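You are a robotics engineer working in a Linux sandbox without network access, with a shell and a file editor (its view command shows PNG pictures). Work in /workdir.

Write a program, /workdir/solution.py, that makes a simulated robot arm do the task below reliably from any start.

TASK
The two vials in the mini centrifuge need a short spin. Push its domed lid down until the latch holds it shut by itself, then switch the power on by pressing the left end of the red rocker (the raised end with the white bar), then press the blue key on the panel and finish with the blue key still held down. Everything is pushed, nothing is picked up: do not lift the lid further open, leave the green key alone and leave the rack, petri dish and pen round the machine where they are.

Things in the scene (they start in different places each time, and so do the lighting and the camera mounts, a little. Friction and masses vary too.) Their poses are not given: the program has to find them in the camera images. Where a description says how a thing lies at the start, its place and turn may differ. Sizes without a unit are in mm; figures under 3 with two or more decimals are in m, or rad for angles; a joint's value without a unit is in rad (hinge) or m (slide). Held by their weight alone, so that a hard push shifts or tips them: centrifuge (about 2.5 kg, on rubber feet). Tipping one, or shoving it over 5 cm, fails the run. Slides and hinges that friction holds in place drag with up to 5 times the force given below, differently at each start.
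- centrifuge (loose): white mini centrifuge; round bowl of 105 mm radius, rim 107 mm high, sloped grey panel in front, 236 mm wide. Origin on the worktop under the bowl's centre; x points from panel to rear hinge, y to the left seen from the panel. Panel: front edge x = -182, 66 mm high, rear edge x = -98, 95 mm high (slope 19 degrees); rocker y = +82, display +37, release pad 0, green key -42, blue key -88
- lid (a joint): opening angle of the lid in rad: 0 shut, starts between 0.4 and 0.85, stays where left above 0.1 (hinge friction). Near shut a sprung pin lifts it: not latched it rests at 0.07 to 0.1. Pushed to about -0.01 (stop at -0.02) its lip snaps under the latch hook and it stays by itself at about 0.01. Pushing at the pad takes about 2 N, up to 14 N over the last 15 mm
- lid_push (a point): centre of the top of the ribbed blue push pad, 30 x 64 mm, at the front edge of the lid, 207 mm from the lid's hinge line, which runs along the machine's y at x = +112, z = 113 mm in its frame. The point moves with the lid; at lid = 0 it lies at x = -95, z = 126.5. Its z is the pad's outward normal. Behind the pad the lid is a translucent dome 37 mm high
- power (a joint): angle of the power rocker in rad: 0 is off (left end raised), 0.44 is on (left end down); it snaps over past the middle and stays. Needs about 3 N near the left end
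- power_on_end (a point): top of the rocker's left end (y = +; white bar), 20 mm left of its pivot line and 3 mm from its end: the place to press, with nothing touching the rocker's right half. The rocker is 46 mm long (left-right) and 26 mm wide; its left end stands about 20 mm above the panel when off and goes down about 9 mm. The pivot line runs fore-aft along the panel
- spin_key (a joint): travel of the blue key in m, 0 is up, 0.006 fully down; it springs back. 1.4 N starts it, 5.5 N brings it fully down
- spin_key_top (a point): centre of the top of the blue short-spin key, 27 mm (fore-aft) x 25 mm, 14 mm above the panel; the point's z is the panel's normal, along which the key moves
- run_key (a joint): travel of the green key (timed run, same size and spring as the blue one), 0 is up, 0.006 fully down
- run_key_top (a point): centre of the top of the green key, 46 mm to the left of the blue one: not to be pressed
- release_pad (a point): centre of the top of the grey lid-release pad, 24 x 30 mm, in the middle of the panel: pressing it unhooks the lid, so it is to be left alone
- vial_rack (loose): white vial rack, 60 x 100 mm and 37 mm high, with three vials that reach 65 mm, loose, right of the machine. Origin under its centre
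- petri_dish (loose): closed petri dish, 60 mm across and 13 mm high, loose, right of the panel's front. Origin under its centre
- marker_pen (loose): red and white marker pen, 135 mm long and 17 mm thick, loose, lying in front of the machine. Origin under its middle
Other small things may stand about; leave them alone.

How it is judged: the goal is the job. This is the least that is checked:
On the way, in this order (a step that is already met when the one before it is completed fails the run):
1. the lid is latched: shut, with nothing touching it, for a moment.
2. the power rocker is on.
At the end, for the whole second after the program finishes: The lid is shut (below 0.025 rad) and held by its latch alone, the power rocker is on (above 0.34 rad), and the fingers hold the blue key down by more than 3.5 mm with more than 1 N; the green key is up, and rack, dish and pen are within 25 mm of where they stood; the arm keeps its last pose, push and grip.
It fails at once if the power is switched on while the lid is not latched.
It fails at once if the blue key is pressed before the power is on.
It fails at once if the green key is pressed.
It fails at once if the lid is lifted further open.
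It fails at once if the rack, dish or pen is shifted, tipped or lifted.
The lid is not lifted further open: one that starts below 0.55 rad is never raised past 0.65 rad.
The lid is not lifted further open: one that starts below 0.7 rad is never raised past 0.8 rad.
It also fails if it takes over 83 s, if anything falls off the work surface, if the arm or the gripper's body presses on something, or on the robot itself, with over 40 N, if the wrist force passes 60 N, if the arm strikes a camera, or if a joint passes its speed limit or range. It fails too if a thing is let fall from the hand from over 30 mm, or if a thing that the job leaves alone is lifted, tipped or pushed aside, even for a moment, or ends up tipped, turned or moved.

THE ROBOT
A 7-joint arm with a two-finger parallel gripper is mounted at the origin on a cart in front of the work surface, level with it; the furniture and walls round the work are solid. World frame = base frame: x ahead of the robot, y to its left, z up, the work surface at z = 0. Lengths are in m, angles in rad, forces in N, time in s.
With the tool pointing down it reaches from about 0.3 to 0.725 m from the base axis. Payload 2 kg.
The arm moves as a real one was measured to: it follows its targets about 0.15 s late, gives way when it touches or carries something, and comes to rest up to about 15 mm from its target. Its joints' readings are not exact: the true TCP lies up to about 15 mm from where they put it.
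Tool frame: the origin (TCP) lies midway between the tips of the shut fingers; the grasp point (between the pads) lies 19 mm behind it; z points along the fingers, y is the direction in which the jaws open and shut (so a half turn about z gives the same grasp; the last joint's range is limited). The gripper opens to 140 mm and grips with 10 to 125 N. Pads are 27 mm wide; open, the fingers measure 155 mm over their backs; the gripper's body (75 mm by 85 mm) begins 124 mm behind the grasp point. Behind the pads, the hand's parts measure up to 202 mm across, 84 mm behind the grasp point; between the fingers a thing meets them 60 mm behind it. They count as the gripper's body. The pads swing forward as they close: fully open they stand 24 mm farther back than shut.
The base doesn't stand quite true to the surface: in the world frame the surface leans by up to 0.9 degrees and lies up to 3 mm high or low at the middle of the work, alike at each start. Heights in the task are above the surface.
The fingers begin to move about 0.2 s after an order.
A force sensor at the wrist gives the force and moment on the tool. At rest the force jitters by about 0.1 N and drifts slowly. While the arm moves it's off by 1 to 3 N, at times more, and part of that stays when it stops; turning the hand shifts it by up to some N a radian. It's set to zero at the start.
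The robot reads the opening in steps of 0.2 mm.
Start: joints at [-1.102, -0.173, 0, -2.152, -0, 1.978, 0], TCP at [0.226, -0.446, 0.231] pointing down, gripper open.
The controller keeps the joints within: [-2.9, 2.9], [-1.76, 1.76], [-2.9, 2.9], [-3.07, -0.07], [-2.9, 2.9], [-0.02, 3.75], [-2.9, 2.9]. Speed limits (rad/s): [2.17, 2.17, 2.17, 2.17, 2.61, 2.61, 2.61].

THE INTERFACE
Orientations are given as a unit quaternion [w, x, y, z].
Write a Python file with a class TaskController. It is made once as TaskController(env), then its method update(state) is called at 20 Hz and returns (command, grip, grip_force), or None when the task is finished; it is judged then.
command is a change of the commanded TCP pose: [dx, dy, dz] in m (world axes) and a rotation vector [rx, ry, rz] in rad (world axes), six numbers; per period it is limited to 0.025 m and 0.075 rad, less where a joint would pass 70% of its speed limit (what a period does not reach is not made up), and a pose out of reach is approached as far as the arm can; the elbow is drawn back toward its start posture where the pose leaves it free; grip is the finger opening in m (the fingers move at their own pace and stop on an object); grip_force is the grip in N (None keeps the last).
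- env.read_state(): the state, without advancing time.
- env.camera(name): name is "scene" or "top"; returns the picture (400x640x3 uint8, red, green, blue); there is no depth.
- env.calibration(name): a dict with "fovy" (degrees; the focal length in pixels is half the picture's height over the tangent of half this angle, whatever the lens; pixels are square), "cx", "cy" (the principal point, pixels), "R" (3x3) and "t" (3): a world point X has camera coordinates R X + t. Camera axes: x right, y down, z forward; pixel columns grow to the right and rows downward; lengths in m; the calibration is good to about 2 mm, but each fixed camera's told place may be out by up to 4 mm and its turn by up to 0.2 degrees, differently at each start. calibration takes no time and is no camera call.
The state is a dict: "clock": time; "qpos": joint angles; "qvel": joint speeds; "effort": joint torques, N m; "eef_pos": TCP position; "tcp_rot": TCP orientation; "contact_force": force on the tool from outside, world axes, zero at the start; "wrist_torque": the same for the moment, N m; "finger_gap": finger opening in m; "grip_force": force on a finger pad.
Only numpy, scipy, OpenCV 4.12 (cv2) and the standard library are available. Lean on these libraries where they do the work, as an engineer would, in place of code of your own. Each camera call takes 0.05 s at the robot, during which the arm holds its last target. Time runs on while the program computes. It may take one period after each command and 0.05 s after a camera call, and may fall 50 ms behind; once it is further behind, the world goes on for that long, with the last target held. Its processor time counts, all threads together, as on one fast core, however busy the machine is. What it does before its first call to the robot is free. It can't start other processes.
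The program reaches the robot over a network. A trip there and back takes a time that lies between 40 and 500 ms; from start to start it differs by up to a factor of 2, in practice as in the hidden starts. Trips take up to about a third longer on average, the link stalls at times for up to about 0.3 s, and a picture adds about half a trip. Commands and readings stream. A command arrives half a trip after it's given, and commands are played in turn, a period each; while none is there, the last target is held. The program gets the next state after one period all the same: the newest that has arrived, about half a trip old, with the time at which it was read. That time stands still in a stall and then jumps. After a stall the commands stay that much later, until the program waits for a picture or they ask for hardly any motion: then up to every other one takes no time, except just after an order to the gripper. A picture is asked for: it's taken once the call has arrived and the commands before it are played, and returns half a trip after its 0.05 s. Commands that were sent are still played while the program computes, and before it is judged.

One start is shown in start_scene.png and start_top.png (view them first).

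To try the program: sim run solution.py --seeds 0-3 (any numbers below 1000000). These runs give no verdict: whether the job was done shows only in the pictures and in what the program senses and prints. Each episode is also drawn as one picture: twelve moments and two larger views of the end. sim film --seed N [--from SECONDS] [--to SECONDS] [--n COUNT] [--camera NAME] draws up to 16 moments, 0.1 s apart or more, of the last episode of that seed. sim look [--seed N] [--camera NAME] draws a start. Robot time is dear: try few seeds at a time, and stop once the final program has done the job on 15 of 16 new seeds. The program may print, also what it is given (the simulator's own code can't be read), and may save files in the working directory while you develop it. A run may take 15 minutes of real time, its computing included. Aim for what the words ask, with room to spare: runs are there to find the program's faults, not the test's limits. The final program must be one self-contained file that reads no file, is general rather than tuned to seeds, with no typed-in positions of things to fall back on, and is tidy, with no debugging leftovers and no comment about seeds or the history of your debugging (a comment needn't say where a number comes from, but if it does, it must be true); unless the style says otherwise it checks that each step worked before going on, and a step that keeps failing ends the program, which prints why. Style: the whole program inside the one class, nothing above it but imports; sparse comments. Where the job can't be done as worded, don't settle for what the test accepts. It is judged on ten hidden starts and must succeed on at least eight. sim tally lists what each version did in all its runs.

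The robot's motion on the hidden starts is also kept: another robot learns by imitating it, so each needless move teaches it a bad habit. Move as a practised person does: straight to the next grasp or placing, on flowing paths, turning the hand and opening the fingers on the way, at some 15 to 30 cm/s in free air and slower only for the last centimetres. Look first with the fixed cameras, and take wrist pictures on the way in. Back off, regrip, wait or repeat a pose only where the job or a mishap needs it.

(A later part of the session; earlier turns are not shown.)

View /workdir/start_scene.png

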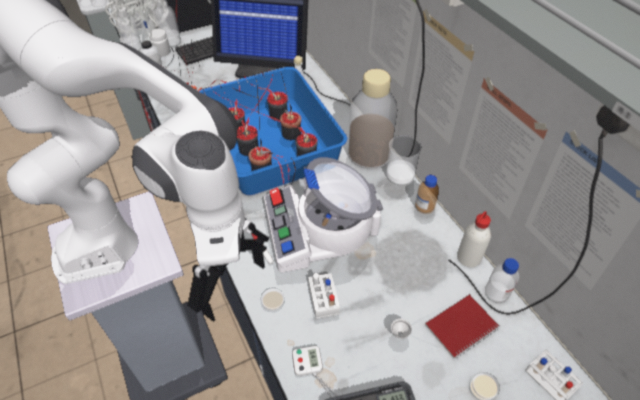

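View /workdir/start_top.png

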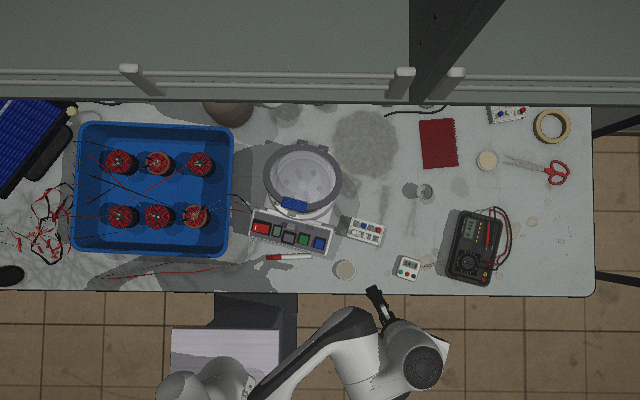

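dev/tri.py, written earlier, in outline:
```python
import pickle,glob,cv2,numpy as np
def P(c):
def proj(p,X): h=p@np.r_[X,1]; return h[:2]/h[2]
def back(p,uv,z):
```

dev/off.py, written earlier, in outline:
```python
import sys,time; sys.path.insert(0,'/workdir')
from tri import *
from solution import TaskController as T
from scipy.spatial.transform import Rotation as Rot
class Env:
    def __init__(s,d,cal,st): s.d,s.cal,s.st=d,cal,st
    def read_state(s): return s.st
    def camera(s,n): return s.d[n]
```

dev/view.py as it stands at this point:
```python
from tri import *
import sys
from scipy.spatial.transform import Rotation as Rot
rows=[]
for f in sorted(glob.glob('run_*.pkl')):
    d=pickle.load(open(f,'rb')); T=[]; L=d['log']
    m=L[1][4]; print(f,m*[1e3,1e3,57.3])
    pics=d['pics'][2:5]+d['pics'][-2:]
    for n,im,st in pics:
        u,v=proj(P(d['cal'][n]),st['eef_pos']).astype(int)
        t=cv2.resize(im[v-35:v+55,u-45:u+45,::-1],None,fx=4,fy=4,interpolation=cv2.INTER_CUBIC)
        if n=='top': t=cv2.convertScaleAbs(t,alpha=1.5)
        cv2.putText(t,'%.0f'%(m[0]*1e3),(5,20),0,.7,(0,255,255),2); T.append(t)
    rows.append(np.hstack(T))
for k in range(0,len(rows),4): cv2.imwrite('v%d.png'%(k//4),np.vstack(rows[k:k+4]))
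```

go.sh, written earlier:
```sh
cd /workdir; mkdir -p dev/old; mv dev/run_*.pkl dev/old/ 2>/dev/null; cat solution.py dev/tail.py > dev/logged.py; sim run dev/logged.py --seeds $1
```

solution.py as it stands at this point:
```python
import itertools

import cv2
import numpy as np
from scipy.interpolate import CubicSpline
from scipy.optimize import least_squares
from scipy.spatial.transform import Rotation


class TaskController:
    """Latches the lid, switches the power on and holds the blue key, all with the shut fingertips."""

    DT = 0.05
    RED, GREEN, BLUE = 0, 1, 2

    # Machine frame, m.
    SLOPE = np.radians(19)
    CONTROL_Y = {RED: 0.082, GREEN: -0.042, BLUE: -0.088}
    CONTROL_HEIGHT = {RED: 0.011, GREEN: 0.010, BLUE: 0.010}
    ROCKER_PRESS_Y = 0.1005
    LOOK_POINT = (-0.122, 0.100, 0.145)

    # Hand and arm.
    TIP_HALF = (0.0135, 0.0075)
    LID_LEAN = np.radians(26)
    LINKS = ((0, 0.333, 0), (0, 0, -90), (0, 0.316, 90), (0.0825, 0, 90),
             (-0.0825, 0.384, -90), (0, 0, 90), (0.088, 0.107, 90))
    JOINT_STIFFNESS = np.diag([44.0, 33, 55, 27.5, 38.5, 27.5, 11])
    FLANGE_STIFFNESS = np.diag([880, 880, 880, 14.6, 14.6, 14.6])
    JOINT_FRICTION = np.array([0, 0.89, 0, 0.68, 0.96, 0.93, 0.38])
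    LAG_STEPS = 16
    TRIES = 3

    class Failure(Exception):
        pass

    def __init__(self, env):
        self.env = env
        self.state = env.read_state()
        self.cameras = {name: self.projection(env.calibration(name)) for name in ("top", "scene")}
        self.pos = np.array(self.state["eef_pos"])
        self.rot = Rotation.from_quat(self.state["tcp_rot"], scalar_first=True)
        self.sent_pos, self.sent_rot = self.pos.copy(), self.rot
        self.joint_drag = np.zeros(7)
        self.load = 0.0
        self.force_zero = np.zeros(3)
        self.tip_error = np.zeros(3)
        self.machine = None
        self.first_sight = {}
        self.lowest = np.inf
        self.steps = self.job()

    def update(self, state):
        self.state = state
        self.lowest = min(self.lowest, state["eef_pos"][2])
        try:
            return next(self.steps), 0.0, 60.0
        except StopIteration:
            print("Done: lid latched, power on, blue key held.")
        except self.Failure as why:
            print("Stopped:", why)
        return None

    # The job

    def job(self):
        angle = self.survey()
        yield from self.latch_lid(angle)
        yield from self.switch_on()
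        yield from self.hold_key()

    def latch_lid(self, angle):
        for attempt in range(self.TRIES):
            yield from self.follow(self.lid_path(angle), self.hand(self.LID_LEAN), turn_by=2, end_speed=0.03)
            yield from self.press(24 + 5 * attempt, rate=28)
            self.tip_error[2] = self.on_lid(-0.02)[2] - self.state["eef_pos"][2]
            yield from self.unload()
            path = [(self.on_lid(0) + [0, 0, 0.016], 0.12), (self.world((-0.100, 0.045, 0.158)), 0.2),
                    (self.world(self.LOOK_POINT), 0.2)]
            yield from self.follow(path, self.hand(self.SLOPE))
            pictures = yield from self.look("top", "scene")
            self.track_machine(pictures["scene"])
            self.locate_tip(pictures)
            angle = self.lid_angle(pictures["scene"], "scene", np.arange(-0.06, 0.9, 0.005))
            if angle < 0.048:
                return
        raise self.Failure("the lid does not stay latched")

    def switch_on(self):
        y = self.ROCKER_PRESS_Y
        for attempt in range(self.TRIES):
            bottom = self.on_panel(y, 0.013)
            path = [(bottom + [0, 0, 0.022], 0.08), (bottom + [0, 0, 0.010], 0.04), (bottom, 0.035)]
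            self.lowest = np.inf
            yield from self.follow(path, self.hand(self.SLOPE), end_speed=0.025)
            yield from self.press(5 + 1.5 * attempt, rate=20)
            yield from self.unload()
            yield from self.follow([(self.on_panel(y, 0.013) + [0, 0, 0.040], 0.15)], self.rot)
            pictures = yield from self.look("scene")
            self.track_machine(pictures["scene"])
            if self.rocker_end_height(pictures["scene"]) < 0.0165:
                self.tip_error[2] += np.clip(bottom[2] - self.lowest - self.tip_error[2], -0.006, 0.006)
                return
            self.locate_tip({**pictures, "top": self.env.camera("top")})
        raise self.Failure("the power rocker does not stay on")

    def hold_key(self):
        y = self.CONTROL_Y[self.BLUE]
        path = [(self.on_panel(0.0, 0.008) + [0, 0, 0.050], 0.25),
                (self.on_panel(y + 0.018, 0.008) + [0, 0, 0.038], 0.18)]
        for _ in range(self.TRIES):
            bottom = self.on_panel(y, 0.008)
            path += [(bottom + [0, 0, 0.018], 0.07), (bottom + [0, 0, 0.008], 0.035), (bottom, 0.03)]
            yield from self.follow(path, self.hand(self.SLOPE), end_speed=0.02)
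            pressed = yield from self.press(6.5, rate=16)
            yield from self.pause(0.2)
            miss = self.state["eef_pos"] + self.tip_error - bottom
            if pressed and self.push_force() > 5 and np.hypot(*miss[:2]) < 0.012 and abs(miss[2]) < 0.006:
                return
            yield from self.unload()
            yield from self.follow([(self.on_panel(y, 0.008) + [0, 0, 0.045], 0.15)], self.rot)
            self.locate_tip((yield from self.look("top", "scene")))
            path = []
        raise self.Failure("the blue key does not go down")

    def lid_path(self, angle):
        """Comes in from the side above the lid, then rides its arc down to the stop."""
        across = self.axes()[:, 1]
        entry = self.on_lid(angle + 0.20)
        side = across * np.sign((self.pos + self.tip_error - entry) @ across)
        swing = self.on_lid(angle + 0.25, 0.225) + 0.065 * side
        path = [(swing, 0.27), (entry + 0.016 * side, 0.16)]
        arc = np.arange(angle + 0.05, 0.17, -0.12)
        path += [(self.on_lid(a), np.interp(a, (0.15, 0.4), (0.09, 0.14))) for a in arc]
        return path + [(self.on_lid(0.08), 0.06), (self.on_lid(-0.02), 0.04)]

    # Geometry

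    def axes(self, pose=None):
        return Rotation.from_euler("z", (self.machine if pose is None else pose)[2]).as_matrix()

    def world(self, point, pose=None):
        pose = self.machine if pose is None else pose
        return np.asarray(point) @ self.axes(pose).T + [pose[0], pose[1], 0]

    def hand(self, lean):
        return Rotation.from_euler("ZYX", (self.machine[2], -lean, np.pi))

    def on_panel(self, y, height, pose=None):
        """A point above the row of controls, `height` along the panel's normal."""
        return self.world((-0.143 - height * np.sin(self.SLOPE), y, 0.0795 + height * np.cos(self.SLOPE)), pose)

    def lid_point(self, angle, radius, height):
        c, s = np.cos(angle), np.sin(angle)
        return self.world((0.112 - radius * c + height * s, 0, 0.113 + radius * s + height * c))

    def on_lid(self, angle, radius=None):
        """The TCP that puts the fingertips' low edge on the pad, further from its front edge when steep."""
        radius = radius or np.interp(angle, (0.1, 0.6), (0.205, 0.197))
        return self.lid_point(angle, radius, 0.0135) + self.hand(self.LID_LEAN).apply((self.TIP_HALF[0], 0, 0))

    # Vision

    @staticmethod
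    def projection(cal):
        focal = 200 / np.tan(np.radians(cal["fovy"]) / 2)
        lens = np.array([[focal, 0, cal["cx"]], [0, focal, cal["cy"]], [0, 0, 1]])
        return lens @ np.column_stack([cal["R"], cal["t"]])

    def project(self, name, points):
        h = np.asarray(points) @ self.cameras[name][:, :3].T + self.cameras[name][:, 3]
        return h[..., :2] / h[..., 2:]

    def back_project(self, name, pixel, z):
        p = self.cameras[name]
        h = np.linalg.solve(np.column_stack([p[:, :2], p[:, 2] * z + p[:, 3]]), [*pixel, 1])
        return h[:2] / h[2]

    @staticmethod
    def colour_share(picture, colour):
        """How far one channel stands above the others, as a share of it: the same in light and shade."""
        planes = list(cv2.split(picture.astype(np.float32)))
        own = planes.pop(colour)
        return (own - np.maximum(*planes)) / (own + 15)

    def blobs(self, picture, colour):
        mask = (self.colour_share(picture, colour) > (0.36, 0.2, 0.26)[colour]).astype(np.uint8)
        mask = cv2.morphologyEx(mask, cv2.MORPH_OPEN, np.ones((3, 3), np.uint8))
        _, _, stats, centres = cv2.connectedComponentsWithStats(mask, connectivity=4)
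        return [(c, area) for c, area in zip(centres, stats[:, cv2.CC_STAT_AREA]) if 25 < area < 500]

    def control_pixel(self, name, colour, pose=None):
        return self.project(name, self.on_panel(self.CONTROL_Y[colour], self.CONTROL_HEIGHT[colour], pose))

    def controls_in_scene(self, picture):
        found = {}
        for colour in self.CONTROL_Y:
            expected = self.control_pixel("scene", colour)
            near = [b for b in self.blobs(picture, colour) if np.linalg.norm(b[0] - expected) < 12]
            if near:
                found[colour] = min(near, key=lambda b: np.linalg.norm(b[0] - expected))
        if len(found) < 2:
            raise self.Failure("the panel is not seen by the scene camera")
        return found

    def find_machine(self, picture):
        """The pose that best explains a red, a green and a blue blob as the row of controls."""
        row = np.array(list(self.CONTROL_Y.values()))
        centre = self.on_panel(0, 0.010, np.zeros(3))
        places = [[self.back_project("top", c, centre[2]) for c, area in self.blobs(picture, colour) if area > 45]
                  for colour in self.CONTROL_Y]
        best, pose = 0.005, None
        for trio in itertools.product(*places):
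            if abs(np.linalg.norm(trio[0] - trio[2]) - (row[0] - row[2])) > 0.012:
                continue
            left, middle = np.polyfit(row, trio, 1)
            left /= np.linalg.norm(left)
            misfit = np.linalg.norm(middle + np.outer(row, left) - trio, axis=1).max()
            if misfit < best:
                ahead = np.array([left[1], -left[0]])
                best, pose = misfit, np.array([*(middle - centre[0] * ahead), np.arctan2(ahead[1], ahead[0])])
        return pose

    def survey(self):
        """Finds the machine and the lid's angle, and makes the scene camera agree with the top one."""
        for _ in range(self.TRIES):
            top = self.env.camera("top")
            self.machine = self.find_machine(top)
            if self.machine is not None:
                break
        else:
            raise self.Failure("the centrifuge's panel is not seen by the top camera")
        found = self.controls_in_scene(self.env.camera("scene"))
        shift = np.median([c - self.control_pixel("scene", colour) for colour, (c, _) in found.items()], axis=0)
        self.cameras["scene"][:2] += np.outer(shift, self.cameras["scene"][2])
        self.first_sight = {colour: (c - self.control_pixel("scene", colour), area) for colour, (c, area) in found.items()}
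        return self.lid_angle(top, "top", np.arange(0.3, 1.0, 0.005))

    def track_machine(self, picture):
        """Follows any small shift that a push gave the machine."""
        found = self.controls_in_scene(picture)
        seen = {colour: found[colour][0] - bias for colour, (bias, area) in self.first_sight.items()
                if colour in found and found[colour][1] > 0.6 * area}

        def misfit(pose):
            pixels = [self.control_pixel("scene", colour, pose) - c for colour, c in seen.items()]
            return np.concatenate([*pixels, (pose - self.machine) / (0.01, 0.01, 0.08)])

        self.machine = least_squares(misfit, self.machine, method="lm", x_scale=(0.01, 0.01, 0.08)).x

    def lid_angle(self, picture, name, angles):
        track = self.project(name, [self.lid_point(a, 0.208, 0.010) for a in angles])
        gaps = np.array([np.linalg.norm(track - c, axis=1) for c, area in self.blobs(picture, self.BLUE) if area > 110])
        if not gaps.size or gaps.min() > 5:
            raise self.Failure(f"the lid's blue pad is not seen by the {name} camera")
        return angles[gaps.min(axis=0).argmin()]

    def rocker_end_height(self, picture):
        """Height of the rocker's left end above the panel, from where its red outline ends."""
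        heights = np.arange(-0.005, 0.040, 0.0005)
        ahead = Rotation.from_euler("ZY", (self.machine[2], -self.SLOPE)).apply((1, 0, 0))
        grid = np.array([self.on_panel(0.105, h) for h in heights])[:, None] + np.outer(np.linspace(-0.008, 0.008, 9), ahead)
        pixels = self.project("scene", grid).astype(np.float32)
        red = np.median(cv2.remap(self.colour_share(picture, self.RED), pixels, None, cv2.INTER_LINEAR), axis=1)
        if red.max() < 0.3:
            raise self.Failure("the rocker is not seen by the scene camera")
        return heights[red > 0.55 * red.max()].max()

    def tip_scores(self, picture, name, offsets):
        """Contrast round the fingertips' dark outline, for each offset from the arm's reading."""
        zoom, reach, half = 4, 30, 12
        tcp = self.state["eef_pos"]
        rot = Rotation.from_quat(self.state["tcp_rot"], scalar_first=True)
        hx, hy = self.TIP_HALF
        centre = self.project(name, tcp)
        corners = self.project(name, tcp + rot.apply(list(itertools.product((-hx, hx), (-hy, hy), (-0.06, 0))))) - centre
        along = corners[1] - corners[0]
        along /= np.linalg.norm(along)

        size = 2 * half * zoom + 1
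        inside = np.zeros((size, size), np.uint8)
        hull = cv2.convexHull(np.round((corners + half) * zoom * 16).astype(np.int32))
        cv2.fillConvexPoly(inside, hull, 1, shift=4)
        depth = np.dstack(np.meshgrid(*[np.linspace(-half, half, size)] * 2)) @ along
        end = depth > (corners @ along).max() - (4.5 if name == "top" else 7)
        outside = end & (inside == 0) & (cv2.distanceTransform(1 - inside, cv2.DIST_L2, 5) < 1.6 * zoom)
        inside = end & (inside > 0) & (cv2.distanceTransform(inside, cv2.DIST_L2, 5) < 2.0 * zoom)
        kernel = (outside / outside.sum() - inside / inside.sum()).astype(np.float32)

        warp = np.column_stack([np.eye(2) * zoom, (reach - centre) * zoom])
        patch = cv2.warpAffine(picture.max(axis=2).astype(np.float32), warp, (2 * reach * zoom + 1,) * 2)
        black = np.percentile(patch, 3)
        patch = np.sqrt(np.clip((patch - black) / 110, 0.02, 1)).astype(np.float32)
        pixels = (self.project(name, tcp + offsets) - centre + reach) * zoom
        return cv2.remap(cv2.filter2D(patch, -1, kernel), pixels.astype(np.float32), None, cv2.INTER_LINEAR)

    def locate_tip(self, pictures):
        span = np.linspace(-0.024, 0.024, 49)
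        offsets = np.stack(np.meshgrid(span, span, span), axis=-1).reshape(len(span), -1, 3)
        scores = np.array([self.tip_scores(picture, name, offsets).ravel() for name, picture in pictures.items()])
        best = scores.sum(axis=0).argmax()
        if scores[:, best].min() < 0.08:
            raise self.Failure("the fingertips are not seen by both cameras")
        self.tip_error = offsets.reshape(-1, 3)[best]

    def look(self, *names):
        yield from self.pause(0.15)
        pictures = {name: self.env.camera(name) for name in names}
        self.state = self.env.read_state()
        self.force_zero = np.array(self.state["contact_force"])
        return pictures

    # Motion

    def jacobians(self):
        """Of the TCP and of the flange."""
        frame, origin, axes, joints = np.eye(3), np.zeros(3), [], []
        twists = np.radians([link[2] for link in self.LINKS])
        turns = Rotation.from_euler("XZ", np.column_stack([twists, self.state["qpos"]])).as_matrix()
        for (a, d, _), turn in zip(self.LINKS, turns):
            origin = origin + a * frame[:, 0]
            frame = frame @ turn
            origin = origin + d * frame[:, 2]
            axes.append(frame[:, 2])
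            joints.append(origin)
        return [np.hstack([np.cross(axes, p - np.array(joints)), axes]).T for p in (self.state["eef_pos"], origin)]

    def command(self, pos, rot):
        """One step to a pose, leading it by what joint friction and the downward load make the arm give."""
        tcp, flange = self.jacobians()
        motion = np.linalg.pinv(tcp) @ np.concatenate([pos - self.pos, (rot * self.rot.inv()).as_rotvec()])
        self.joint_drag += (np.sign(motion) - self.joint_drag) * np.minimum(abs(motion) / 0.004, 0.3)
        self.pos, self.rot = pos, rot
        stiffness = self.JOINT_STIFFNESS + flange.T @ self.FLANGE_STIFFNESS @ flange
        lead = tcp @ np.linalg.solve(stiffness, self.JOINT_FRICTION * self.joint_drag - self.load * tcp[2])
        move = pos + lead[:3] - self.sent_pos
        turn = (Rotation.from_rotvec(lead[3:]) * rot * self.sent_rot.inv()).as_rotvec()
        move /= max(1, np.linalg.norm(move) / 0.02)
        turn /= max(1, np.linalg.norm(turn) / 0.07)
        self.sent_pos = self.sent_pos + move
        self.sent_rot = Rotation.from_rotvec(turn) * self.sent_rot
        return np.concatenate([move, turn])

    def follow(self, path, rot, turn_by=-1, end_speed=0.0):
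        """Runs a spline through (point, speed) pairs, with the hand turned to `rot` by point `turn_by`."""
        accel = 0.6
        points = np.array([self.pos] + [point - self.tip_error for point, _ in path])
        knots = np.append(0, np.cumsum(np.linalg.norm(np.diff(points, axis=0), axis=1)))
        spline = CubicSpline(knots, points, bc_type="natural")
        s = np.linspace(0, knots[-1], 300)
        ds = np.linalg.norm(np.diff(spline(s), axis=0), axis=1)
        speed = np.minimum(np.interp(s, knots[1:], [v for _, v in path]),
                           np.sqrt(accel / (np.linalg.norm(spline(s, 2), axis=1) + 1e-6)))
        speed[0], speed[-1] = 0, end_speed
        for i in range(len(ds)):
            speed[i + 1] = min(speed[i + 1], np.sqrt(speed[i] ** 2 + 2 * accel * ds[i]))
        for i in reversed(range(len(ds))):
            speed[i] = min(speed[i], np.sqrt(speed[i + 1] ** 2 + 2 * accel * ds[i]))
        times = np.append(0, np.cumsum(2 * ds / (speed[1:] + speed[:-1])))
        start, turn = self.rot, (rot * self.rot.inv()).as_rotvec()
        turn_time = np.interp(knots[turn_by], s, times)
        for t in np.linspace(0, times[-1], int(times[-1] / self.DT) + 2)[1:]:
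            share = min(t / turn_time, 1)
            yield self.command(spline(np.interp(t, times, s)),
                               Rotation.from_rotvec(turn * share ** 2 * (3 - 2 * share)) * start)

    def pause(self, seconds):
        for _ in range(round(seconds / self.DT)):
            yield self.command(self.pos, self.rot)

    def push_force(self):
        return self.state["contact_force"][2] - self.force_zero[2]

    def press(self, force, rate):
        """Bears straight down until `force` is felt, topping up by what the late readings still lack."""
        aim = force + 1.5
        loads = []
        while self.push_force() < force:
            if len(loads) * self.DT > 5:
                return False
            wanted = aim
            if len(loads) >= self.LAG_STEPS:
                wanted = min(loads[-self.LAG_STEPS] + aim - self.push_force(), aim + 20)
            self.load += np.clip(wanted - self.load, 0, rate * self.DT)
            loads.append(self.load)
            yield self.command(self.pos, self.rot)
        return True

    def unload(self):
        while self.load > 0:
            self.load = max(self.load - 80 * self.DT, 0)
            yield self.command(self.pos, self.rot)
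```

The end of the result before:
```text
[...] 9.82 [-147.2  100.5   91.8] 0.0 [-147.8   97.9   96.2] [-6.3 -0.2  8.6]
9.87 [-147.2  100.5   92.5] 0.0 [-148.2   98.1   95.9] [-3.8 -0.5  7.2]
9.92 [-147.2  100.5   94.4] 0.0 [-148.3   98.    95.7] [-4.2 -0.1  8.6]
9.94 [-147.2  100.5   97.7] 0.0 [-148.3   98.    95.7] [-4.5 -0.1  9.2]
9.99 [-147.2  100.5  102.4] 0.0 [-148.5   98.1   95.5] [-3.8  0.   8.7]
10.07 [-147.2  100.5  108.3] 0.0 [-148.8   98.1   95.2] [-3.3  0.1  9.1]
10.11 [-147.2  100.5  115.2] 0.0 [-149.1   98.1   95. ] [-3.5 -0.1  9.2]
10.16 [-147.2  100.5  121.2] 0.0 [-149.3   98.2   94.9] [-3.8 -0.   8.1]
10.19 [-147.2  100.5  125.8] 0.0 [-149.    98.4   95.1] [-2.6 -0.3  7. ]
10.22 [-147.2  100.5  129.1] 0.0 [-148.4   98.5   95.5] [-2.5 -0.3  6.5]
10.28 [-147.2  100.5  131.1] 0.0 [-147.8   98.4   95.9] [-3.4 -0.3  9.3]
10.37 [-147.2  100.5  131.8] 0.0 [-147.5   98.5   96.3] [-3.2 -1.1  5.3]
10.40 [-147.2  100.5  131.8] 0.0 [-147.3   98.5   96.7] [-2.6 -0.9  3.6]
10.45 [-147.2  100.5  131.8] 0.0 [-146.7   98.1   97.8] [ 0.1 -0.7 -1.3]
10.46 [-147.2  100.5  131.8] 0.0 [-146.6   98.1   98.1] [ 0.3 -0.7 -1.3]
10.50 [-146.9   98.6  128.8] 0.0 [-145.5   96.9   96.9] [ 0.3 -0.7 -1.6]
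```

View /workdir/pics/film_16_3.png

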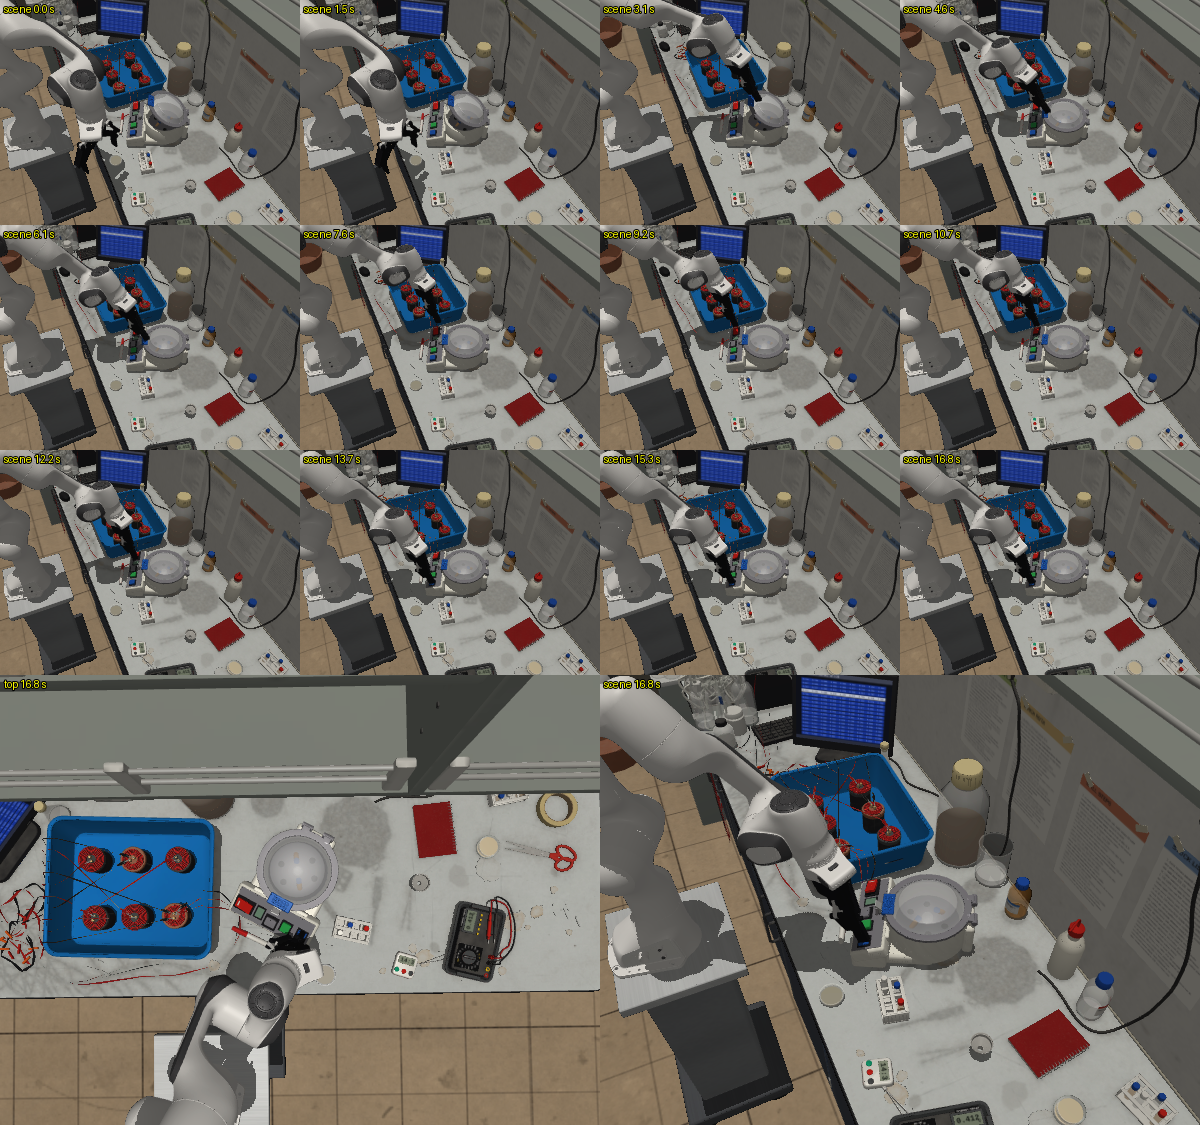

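```bash
cd /workdir; python3 - <<'E'
s=open('solution.py').read()
def r(a,b):
    global s
    assert s.count(a)==1,a
    s=s.replace(a,b)
r("(-0.06, 0))))","(-0.06, -0.003))))")
r("""    def locate_tip(self, pictures):
""",'''    def locate_tip(self, pictures):
        """Corrects the arm's reading sideways; the height is known better from touch."""
''')
r("""        scores = np.array([self.tip_scores(picture, name, offsets).ravel() for name, picture in pictures.items()])
        best = scores.sum(axis=0).argmax()
        if scores[:, best].min() < 0.08:
            raise self.Failure("the fingertips are not seen by both cameras")
        self.tip_error = offsets.reshape(-1, 3)[best]
""","""        top, scene = (self.tip_scores(pictures[name], name, offsets) for name in ("top", "scene"))
        total = top + scene - 15 * abs(offsets[..., 2] - self.tip_error[2])
        best = np.unravel_index(total.argmax(), total.shape)
        if scene[best] < 0.08:
            raise self.Failure("the fingertips are not seen by the scene camera")
        self.tip_error[:2] = offsets[best][:2]
""")
r("ROCKER_PRESS_Y = 0.1005","ROCKER_PRESS_Y = 0.102")
r("""            yield from self.press(24 + 5 * attempt, rate=28)
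""","""            hinge_drag = np.clip(self.push_force(), 0, 7)
            yield from self.press(22 + hinge_drag + 4 * attempt, rate=28)
""")
r("(bottom, 0.035)]","(bottom, 0.03)]")
open('solution.py','w').write(s)
E
cd dev; cat > snapf.py <<'E'
from tri import *
import sys
for f in sorted(glob.glob(sys.argv[1])):
    L=pickle.load(open(f,'rb'))['log']; F=np.array([l[0]['contact_force'][2] for l in L]); z=np.array([l[0]['eef_pos'][2] for l in L])*1e3; ld=np.array([l[2] for l in L])
    i0=np.argmax(ld>0); i1=i0+np.argmax(ld[i0:]==0)+6
    dr=[(F[i]-F[i+1:i+4].min(),i) for i in range(i0,i1-4) if z[i]-z[i+4]>3]; d,i=max(dr)
    print('drag %.1f snap %.1f drop %.1f final %.1f'%(F[i0],F[i0:i+1].max(),d,F[i0:i1].max()))
E
python3 snapf.py 'run_*.pkl'
cat > retip.py <<'E'
from off import *
for f in sorted(glob.glob(sys.argv[1])):
    d=pickle.load(open(f,'rb')); p=d['pics']; c=T(Env({p[0][0]:p[0][1],p[1][0]:p[1][1]},d['cal'],p[0][2])); c.survey()
    c.state=p[3][2]; ev=[e for e in d['ev'] if e[0]=='tip'][0]; c.tip_error[2]=ev[3]/1e3; pics={'top':p[2][1],'scene':p[3][1]}; c.locate_tip(pics)
    span=np.linspace(-.024,.024,49); o=np.stack(np.meshgrid(span,span,span),-1).reshape(49,-1,3); a,b=[c.tip_scores(pics[n],n,o) for n in pics]
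    k=np.unravel_index((a+b).argmax(),a.shape); m=abs(o[...,2]-c.tip_error[2])<.00051; k2=np.unravel_index((b*m).argmax(),a.shape)
    print(c.tip_error*1e3,'vision only',o[k]*1e3,'%.2f %.2f'%(a[k],b[k]),'scene+touch',o[k2]*1e3)
E
python3 retip.py 'run_*.pkl'
```

```text
drag 3.8 snap 21.1 drop 12.8 final 28.1
drag 0.5 snap 11.3 drop 6.5 final 26.7
drag 1.0 snap 12.3 drop 0.0 final 26.6
drag 3.8 snap 17.2 drop 7.3 final 26.6
[-7.  -1.  -4.9] vision only [-7. -1. -5.] 0.36 0.31 scene+touch [-8.  0. -5.]
[-10.   4.  -4.] vision only [-10.   4.  -4.] 0.44 0.26 scene+touch [-11.   4.  -4.]
[-6.   4.  -4.2] vision only [-6.  4. -4.] 0.42 0.37 scene+touch [-6.  4. -4.]
[-6.   4.  -4.2] vision only [-6.  4. -4.] 0.46 0.32 scene+touch [-7.  4. -4.]
```

```bash
cd /workdir; python3 - <<'E'
s=open('solution.py').read()
def r(a,b):
    global s
    assert s.count(a)==1,a
    s=s.replace(a,b)
r('''"""Corrects the arm's reading sideways; the height is known better from touch."""''','''"""Finds how far the fingertips are from the arm's reading, favouring the height found by touch."""''')
r("self.tip_error[:2] = offsets[best][:2]","self.tip_error = offsets[best].copy()")
r("(0.205, 0.197)","(0.208, 0.197)")
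r("""            self.tip_error[2] = self.on_lid(-0.02)[2] - self.state["eef_pos"][2]
""","")
r("""            path = [(self.on_lid(0) + [0, 0, 0.016], 0.12), (self.world((-0.100, 0.045, 0.158)), 0.2),
                    (self.world(self.LOOK_POINT), 0.2)]
""","""            clear = self.state["eef_pos"] + self.tip_error + [0, 0, 0.020]
            path = [(clear, 0.12), (self.world((-0.100, 0.045, 0.160)), 0.2), (self.world(self.LOOK_POINT), 0.2)]
""")
r("""            self.track_machine(pictures["scene"])
            self.locate_tip(pictures)
""","""            self.track_machine(pictures["scene"])
            self.tip_error[2] = self.on_lid(-0.02)[2] - self.lowest
            self.locate_tip(pictures)
""")
r("self.press(6.5, rate=16)","self.press(7, rate=16)")
r("self.push_force() > 5 and","self.push_force() > 5.5 and")
open('solution.py','w').write(s)
E
cat > dev/fault.py <<'E'

Logged=TaskController
class TaskController(Logged):
    n=0
    def follow(s,path,rot,**k):
        if 'end_speed' in k:
            s.n+=1
            if s.n==1: path=path[:-1]
            if s.n==3: path=[(p+s.axes()@[0,0.018,0],v) for p,v in path]
            if s.n==5: path=[(p+s.axes()@[0,-0.023,0],v) for p,v in path]
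        return (yield from super().follow(path,rot,**k))
    def press(s,force,rate):
        return (yield from super().press(3 if s.n==1 else force,rate))
E
cat solution.py dev/tail.py dev/fault.py > dev/faulty.py; sim run dev/faulty.py --seeds 6; bash dev/go.sh 20-23; cd dev; python3 view.py; python3 snapf.py 'run_*.pkl'; python3 retip.py 'run_*.pkl'
```

View /workdir/dev/v0.png

```text
seed 6: ran (32.82 s, 0.1 s of it while the program computed)
  peaks (forces smoothed over 0.04 s; joint_speed as a share of its limit): {'wrist_N': 27.91, 'joint_speed': 0.27}
  printed:
    0.0 lid 0.79 [ 615.  -206.9   -8.6]
    5.0 press True 0.6s load 4.5 at [-80.   -0.8 151. ] F [1.2 0.4 4. ] ez 0.0
    7.2 tip [ -3.   5. -20.] z before -20.5
    7.2 lid 0.07 [ 614.9 -207.4   -8.7]
    11.8 press True 2.6s load 40.7 at [-93.4   0.3 110.7] F [-1.9 -1.6 27.8] ez -20.0
    14.4 tip [-4.  0. -3.] z before -2.4
    14.4 lid 0.02 [ 614.9 -207.4   -8.7]
    19.1 press True 3.3s load 19.1 at [-159.2  120.9   75.6] F [-0.5  0.1  5.1] ez -3.0
    20.5 rocker 20.0 [ 615.  -208.3   -9.2]
    20.5 tip [-7.  0. -3.] z before -3.0
    22.0 press True 0.3s load 6.0 at [-148.1  102.3   94.9] F [-5.5  2.4  8. ] ez -3.0
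    23.1 rocker 8.0 [ 615.  -207.8   -9.2]
    26.0 press True 1.1s load 9.3 at [-151.2 -110.4   78.8] F [-3.2  0.5  7.7] ez -4.5
    27.9 tip [ 0.  4. -6.] z before -4.5
    30.5 press True 1.7s load 11.8 at [-148.8  -88.4   81.6] F [-0.3 -1.2  7.1] ez -6.0
    Done: lid latched, power on, blue key held.
    30.6 end [-149.   -88.4   81.3] F [-0.3 -0.9  7.2] q4min -2.76
seed 6 drawn, picture: /workdir/pics/film_19_6.png
1 run
seed 20: ran (16.38 s, 0.06 s of it while the program computed)
  peaks (forces smoothed over 0.04 s; joint_speed as a share of its limit): {'wrist_N': 26.85, 'joint_speed': 0.25}
  printed:
    0.0 lid 0.595 [ 591.3 -235.3   -7.7]
    5.7 press True 1.2s load 22.4 at [-84.5   0.4 132.1] F [-5.7  1.1 23.6] ez 0.0
    8.4 tip [-7. -1. -3.] z before -3.6
    8.4 lid 0.02 [ 591.3 -235.1   -7.7]
    9.9 press True 0.5s load 6.5 at [-147.7  101.8   93.8] F [-6.   1.9 10.1] ez -3.0
    11.2 rocker 10.5 [ 591.1 -234.5   -7.8]
    13.7 press True 0.8s load 8.5 at [-148.1  -87.7   86.7] F [-2.4 -0.7  7.1] ez -3.1
    Done: lid latched, power on, blue key held.
    13.9 end [-148.8  -87.9   86.1] F [-2.1 -0.3  7.9] q4min -2.80
seed 21: ran (16.23 s, 0.06 s of it while the program computed)
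  peaks (forces smoothed over 0.04 s; joint_speed as a share of its limit): {'wrist_N': 25.06, 'joint_speed': 0.23}
  printed:
    0.0 lid 0.67 [ 556.  -245.1  -10.7]
    6.0 press True 1.6s load 24.0 at [-81.4  -0.9 132. ] F [-1.2  0.4 24.9] ez 0.0
    8.4 tip [-2.  9. -2.] z before -3.7
    8.4 lid 0.025 [ 556.1 -245.8  -10.8]
    10.1 press True 0.6s load 6.5 at [-148.9  102.4   93.5] F [-4.1  1.6  9.9] ez -2.0
    11.5 rocker 8.5 [ 556.1 -245.5  -10.9]
    13.9 press True 0.8s load 8.5 at [-147.5  -87.4   86.3] F [-2.9 -0.3  8.1] ez -2.8
    Done: lid latched, power on, blue key held.
    14.1 end [-148.2  -87.4   85.8] F [-2.3 -0.1  8.4] q4min -2.89
seed 22: ran (16.87 s, 0.05 s of it while the program computed)
  peaks (forces smoothed over 0.04 s; joint_speed as a share of its limit): {'wrist_N': 30.65, 'joint_speed': 0.26}
  printed:
    0.0 lid 0.615 [ 612.  -254.8  -10.2]
    6.6 press True 2.1s load 27.1 at [-85.9   0.9 131.7] F [-5.   1.  29.5] ez 0.0
    9.2 tip [-7.  2. -3.] z before -3.3
    9.2 lid 0.02 [ 611.9 -255.4  -10.2]
    10.7 press True 0.4s load 6.5 at [-148.3  101.9   93.5] F [-6.6  2.5  8.6] ez -3.0
    11.9 rocker 7.0 [ 612.  -256.   -10.6]
    14.3 press True 0.8s load 8.5 at [-147.6  -87.    86.8] F [-2.4  0.   7. ] ez -3.3
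    Done: lid latched, power on, blue key held.
    14.6 end [-148.6  -87.    86.1] F [-1.9 -0.   8. ] q4min -2.71
seed 23: ran (17.5 s, 0.05 s of it while the program computed)
  peaks (forces smoothed over 0.04 s; joint_speed as a share of its limit): {'wrist_N': 25.4, 'joint_speed': 0.26}
  printed:
    0.0 lid 0.675 [ 576.7 -243.9   -3.4]
    5.9 press True 1.2s load 22.4 at [-84.3   0.2 131.6] F [-3.9  2.1 23.5] ez 0.0
    8.9 tip [-3.  3. -3.] z before -3.1
    8.9 lid 0.02 [ 576.8 -243.8   -3.3]
    10.6 press True 0.6s load 6.5 at [-148.2  101.8   92.6] F [-6.   2.7  9.2] ez -3.0
    12.0 rocker 8.0 [ 576.8 -243.8   -3.3]
    14.7 press True 1.0s load 8.5 at [-147.7  -86.6   86.7] F [-2.4  0.   7.2] ez -2.3
    Done: lid latched, power on, blue key held.
    14.8 end [-148.6  -86.7   86.1] F [-2.   0.4  8. ] q4min -2.84
seed 20 drawn, picture: /workdir/pics/film_23_20.png
seed 21 drawn, picture: /workdir/pics/film_23_21.png
seed 22 drawn, picture: /workdir/pics/film_23_22.png
seed 23 drawn, picture: /workdir/pics/film_23_23.png
4 run
run_1799222466202.pkl [ 591.3 -235.3   -7.7]
run_1799222466390.pkl [ 556.  -245.1  -10.7]
run_1799222469454.pkl [ 612.  -254.8  -10.2]
run_1799222469598.pkl [ 576.7 -243.9   -3.4]
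drag 0.8 snap 12.1 drop 6.3 final 26.2
drag 2.8 snap 14.1 drop 6.6 final 25.1
drag 7.1 snap 9.4 drop 4.5 final 30.4
drag 1.3 snap 12.8 drop 6.7 final 25.4
[-7. -1. -3.] vision only [-7. -1. -3.] 0.44 0.41 scene+touch [-6. -1. -3.]
[-2.  9. -2.] vision only [-2.  8.  1.] 0.39 0.43 scene+touch [-3. 11. -2.]
[-7.  2. -3.] vision only [-7.  2. -3.] 0.44 0.35 scene+touch [-7.  1. -3.]
[-3.  3. -3.] vision only [-3.  3. -3.] 0.48 0.35 scene+touch [-3.  3. -3.]
```

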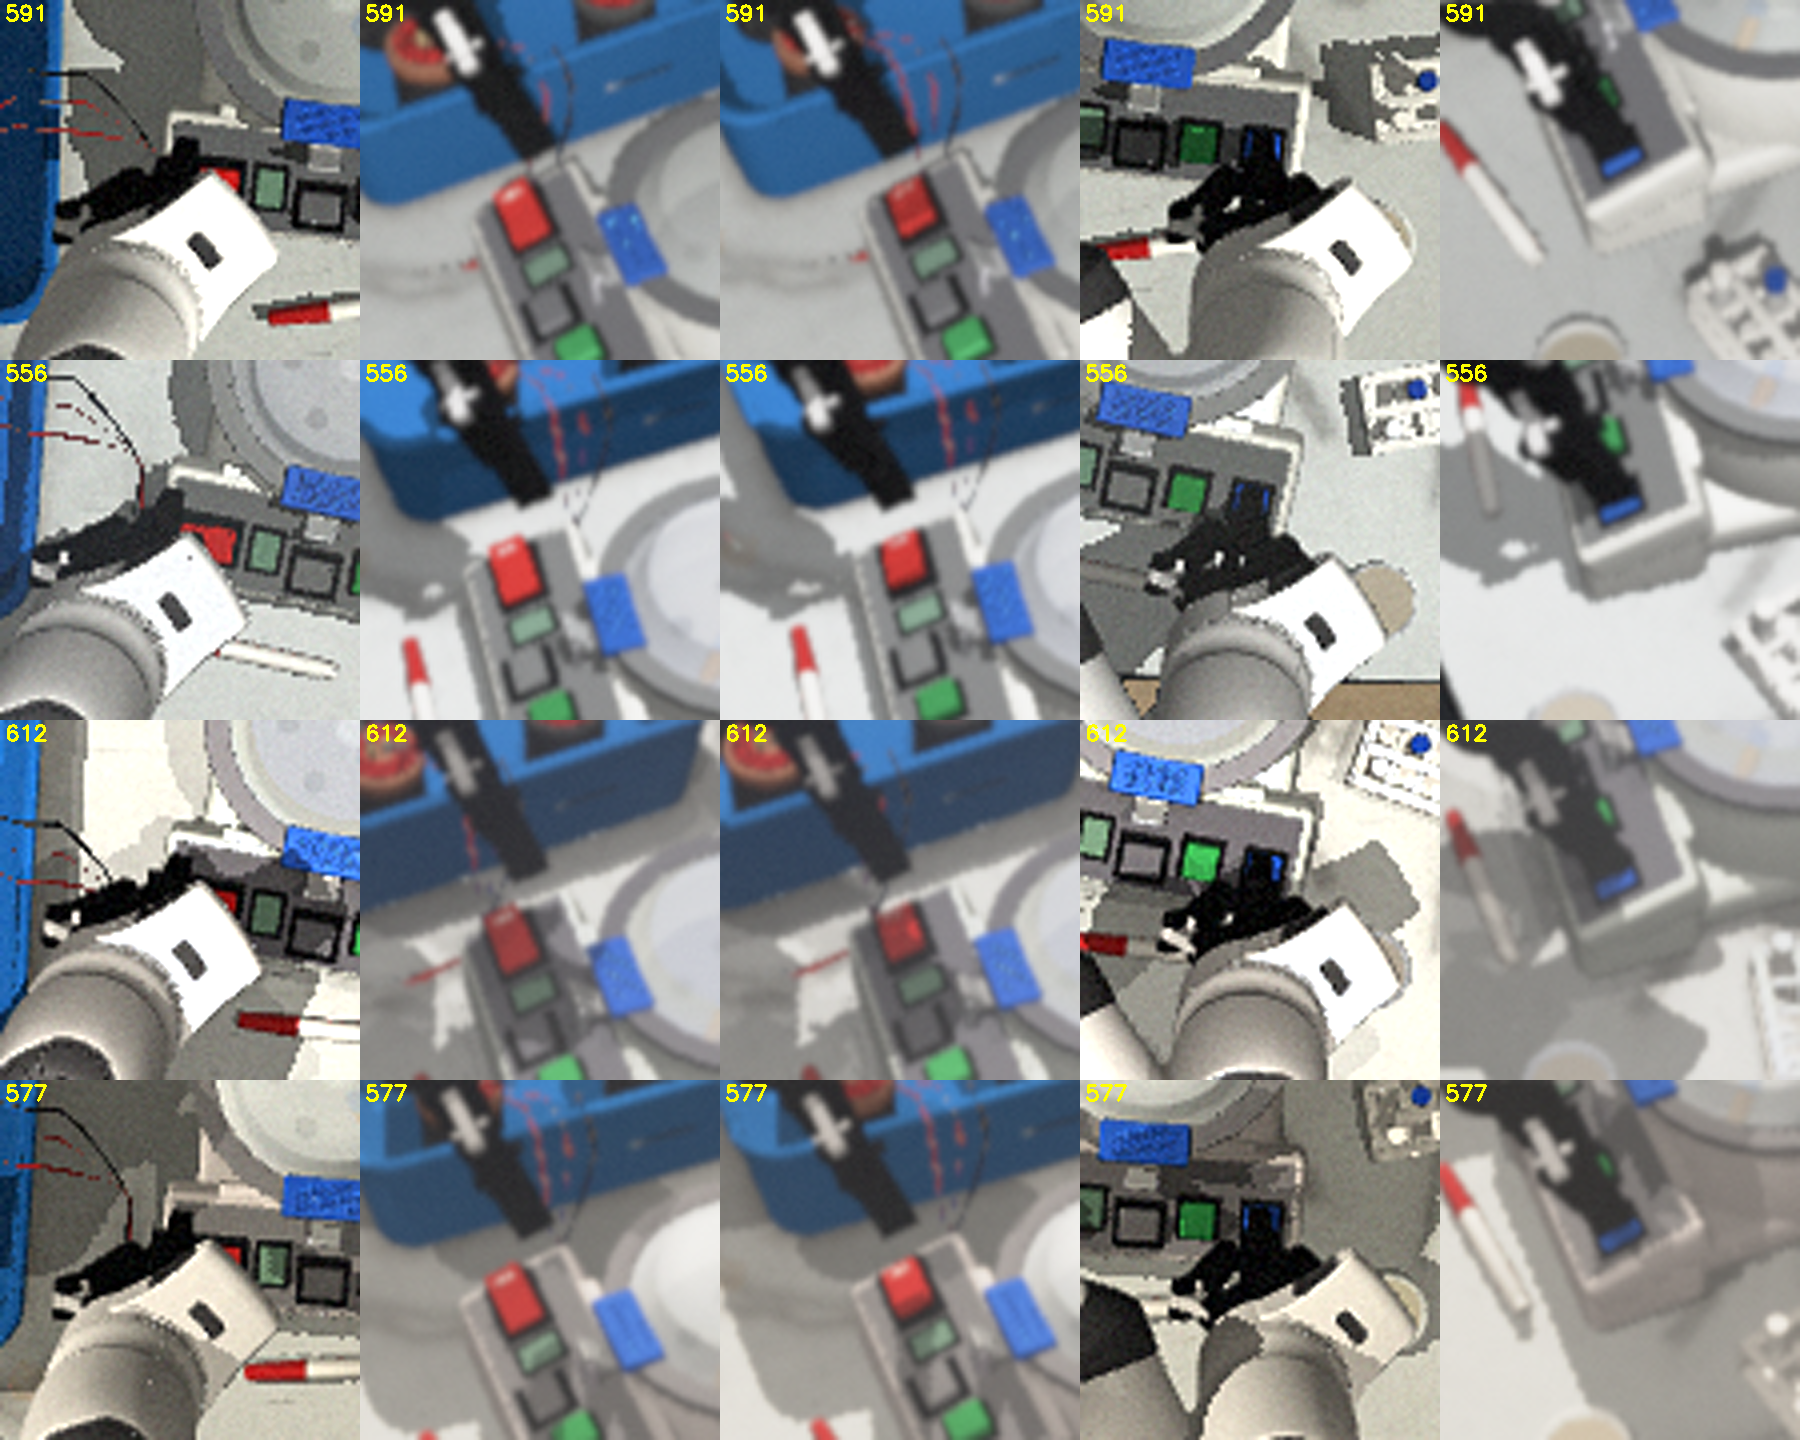

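```bash
cd /workdir; python3 - <<'E'
s=open('solution.py').read()
def r(a,b):
    global s
    assert s.count(a)==1,a
    s=s.replace(a,b)
r("""            self.tip_error[2] = self.on_lid(-0.02)[2] - self.lowest
            self.locate_tip(pictures)
""","")
r("""            if angle < 0.048:
""","""            if angle < 0.048:
                self.tip_error[2] = self.on_lid(-0.02)[2] - self.lowest
                self.locate_tip(pictures)
""")
open('solution.py','w').write(s)
E
cd dev; python3 - <<'E'
from tri import *
for f in glob.glob('old/run_*.pkl'):
    d=pickle.load(open(f,'rb'))
    if len(d['pics'])<10: continue
    T=[]
    for n,im,st in d['pics'][-4:]:
        u,v=proj(P(d['cal'][n]),st['eef_pos']).astype(int)
        T.append(cv2.convertScaleAbs(cv2.resize(im[v-35:v+35,u-35:u+35,::-1],None,fx=6,fy=6,interpolation=cv2.INTER_CUBIC),alpha=1.6))
    cv2.imwrite('a.png',np.hstack(T))
    for l in d['log'][-45::2]: print((l[0]['eef_pos'])*1e3,l[0]['contact_force'],l[2])
E
```

View /workdir/dev/a.png

```text
[ 458.  -269.5  125.4] [-0.2  0.4  0.4] 0
[ 456.8 -270.6  118.6] [-0.7 -0.1  0. ] 0
[ 456.  -271.7  111.7] [-0.4 -0.1 -0.3] 0
[ 455.5 -273.1  104.5] [-0.5  0.2 -0.8] 0.8
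[ 455.4 -274.3  100.1] [-0.1  0.2 -0.4] 2.4000000000000004
[ 455.4 -275.5   96.4] [-0.5  0.8  0.8] 4.0
[ 455.7 -275.6   95. ] [-0.5  1.1  1.7] 5.6
[ 455.9 -275.6   93.9] [-0.7  0.3  2.7] 7.199999999999999
[ 455.7 -275.6   93.4] [-0.6 -0.   3.1] 8.5
[ 455.6 -275.5   92.7] [-0.5 -0.1  3.4] 8.5
[ 455.1 -275.3   91.5] [-0.7 -0.6  4. ] 8.5
[ 454.6 -275.2   90.2] [-0.  -0.3  4.5] 8.5
[ 454.6 -275.2   89.5] [-0.2 -0.6  4.7] 8.5
[ 454.9 -275.2   89.3] [-0.4 -0.8  5.1] 8.5
[ 455.1 -275.2   89.4] [-0.7 -0.9  5.1] 8.767767130486972
[ 455.1 -275.2   89.4] [-0.5 -0.7  5.1] 10.351516536536401
[ 455.1 -275.2   89.4] [-0.5 -0.9  5. ] 11.83238745979342
[ 455.1 -275.3   89.4] [-0.7 -0.7  5.1] 11.83238745979342
[ 455.  -275.2   89.3] [-0.5 -0.9  5.5] 11.83238745979342
[ 454.5 -275.1   88.5] [-0.5 -1.3  5.7] 11.83238745979342
[ 454.  -275.3   87.6] [-1.  -1.   6.9] 11.83238745979342
[ 453.7 -275.3   87.3] [-1.4 -0.6  6.9] 11.83238745979342
[ 453.7 -275.3   87.3] [-1.2 -1.   7.2] 11.83238745979342
```

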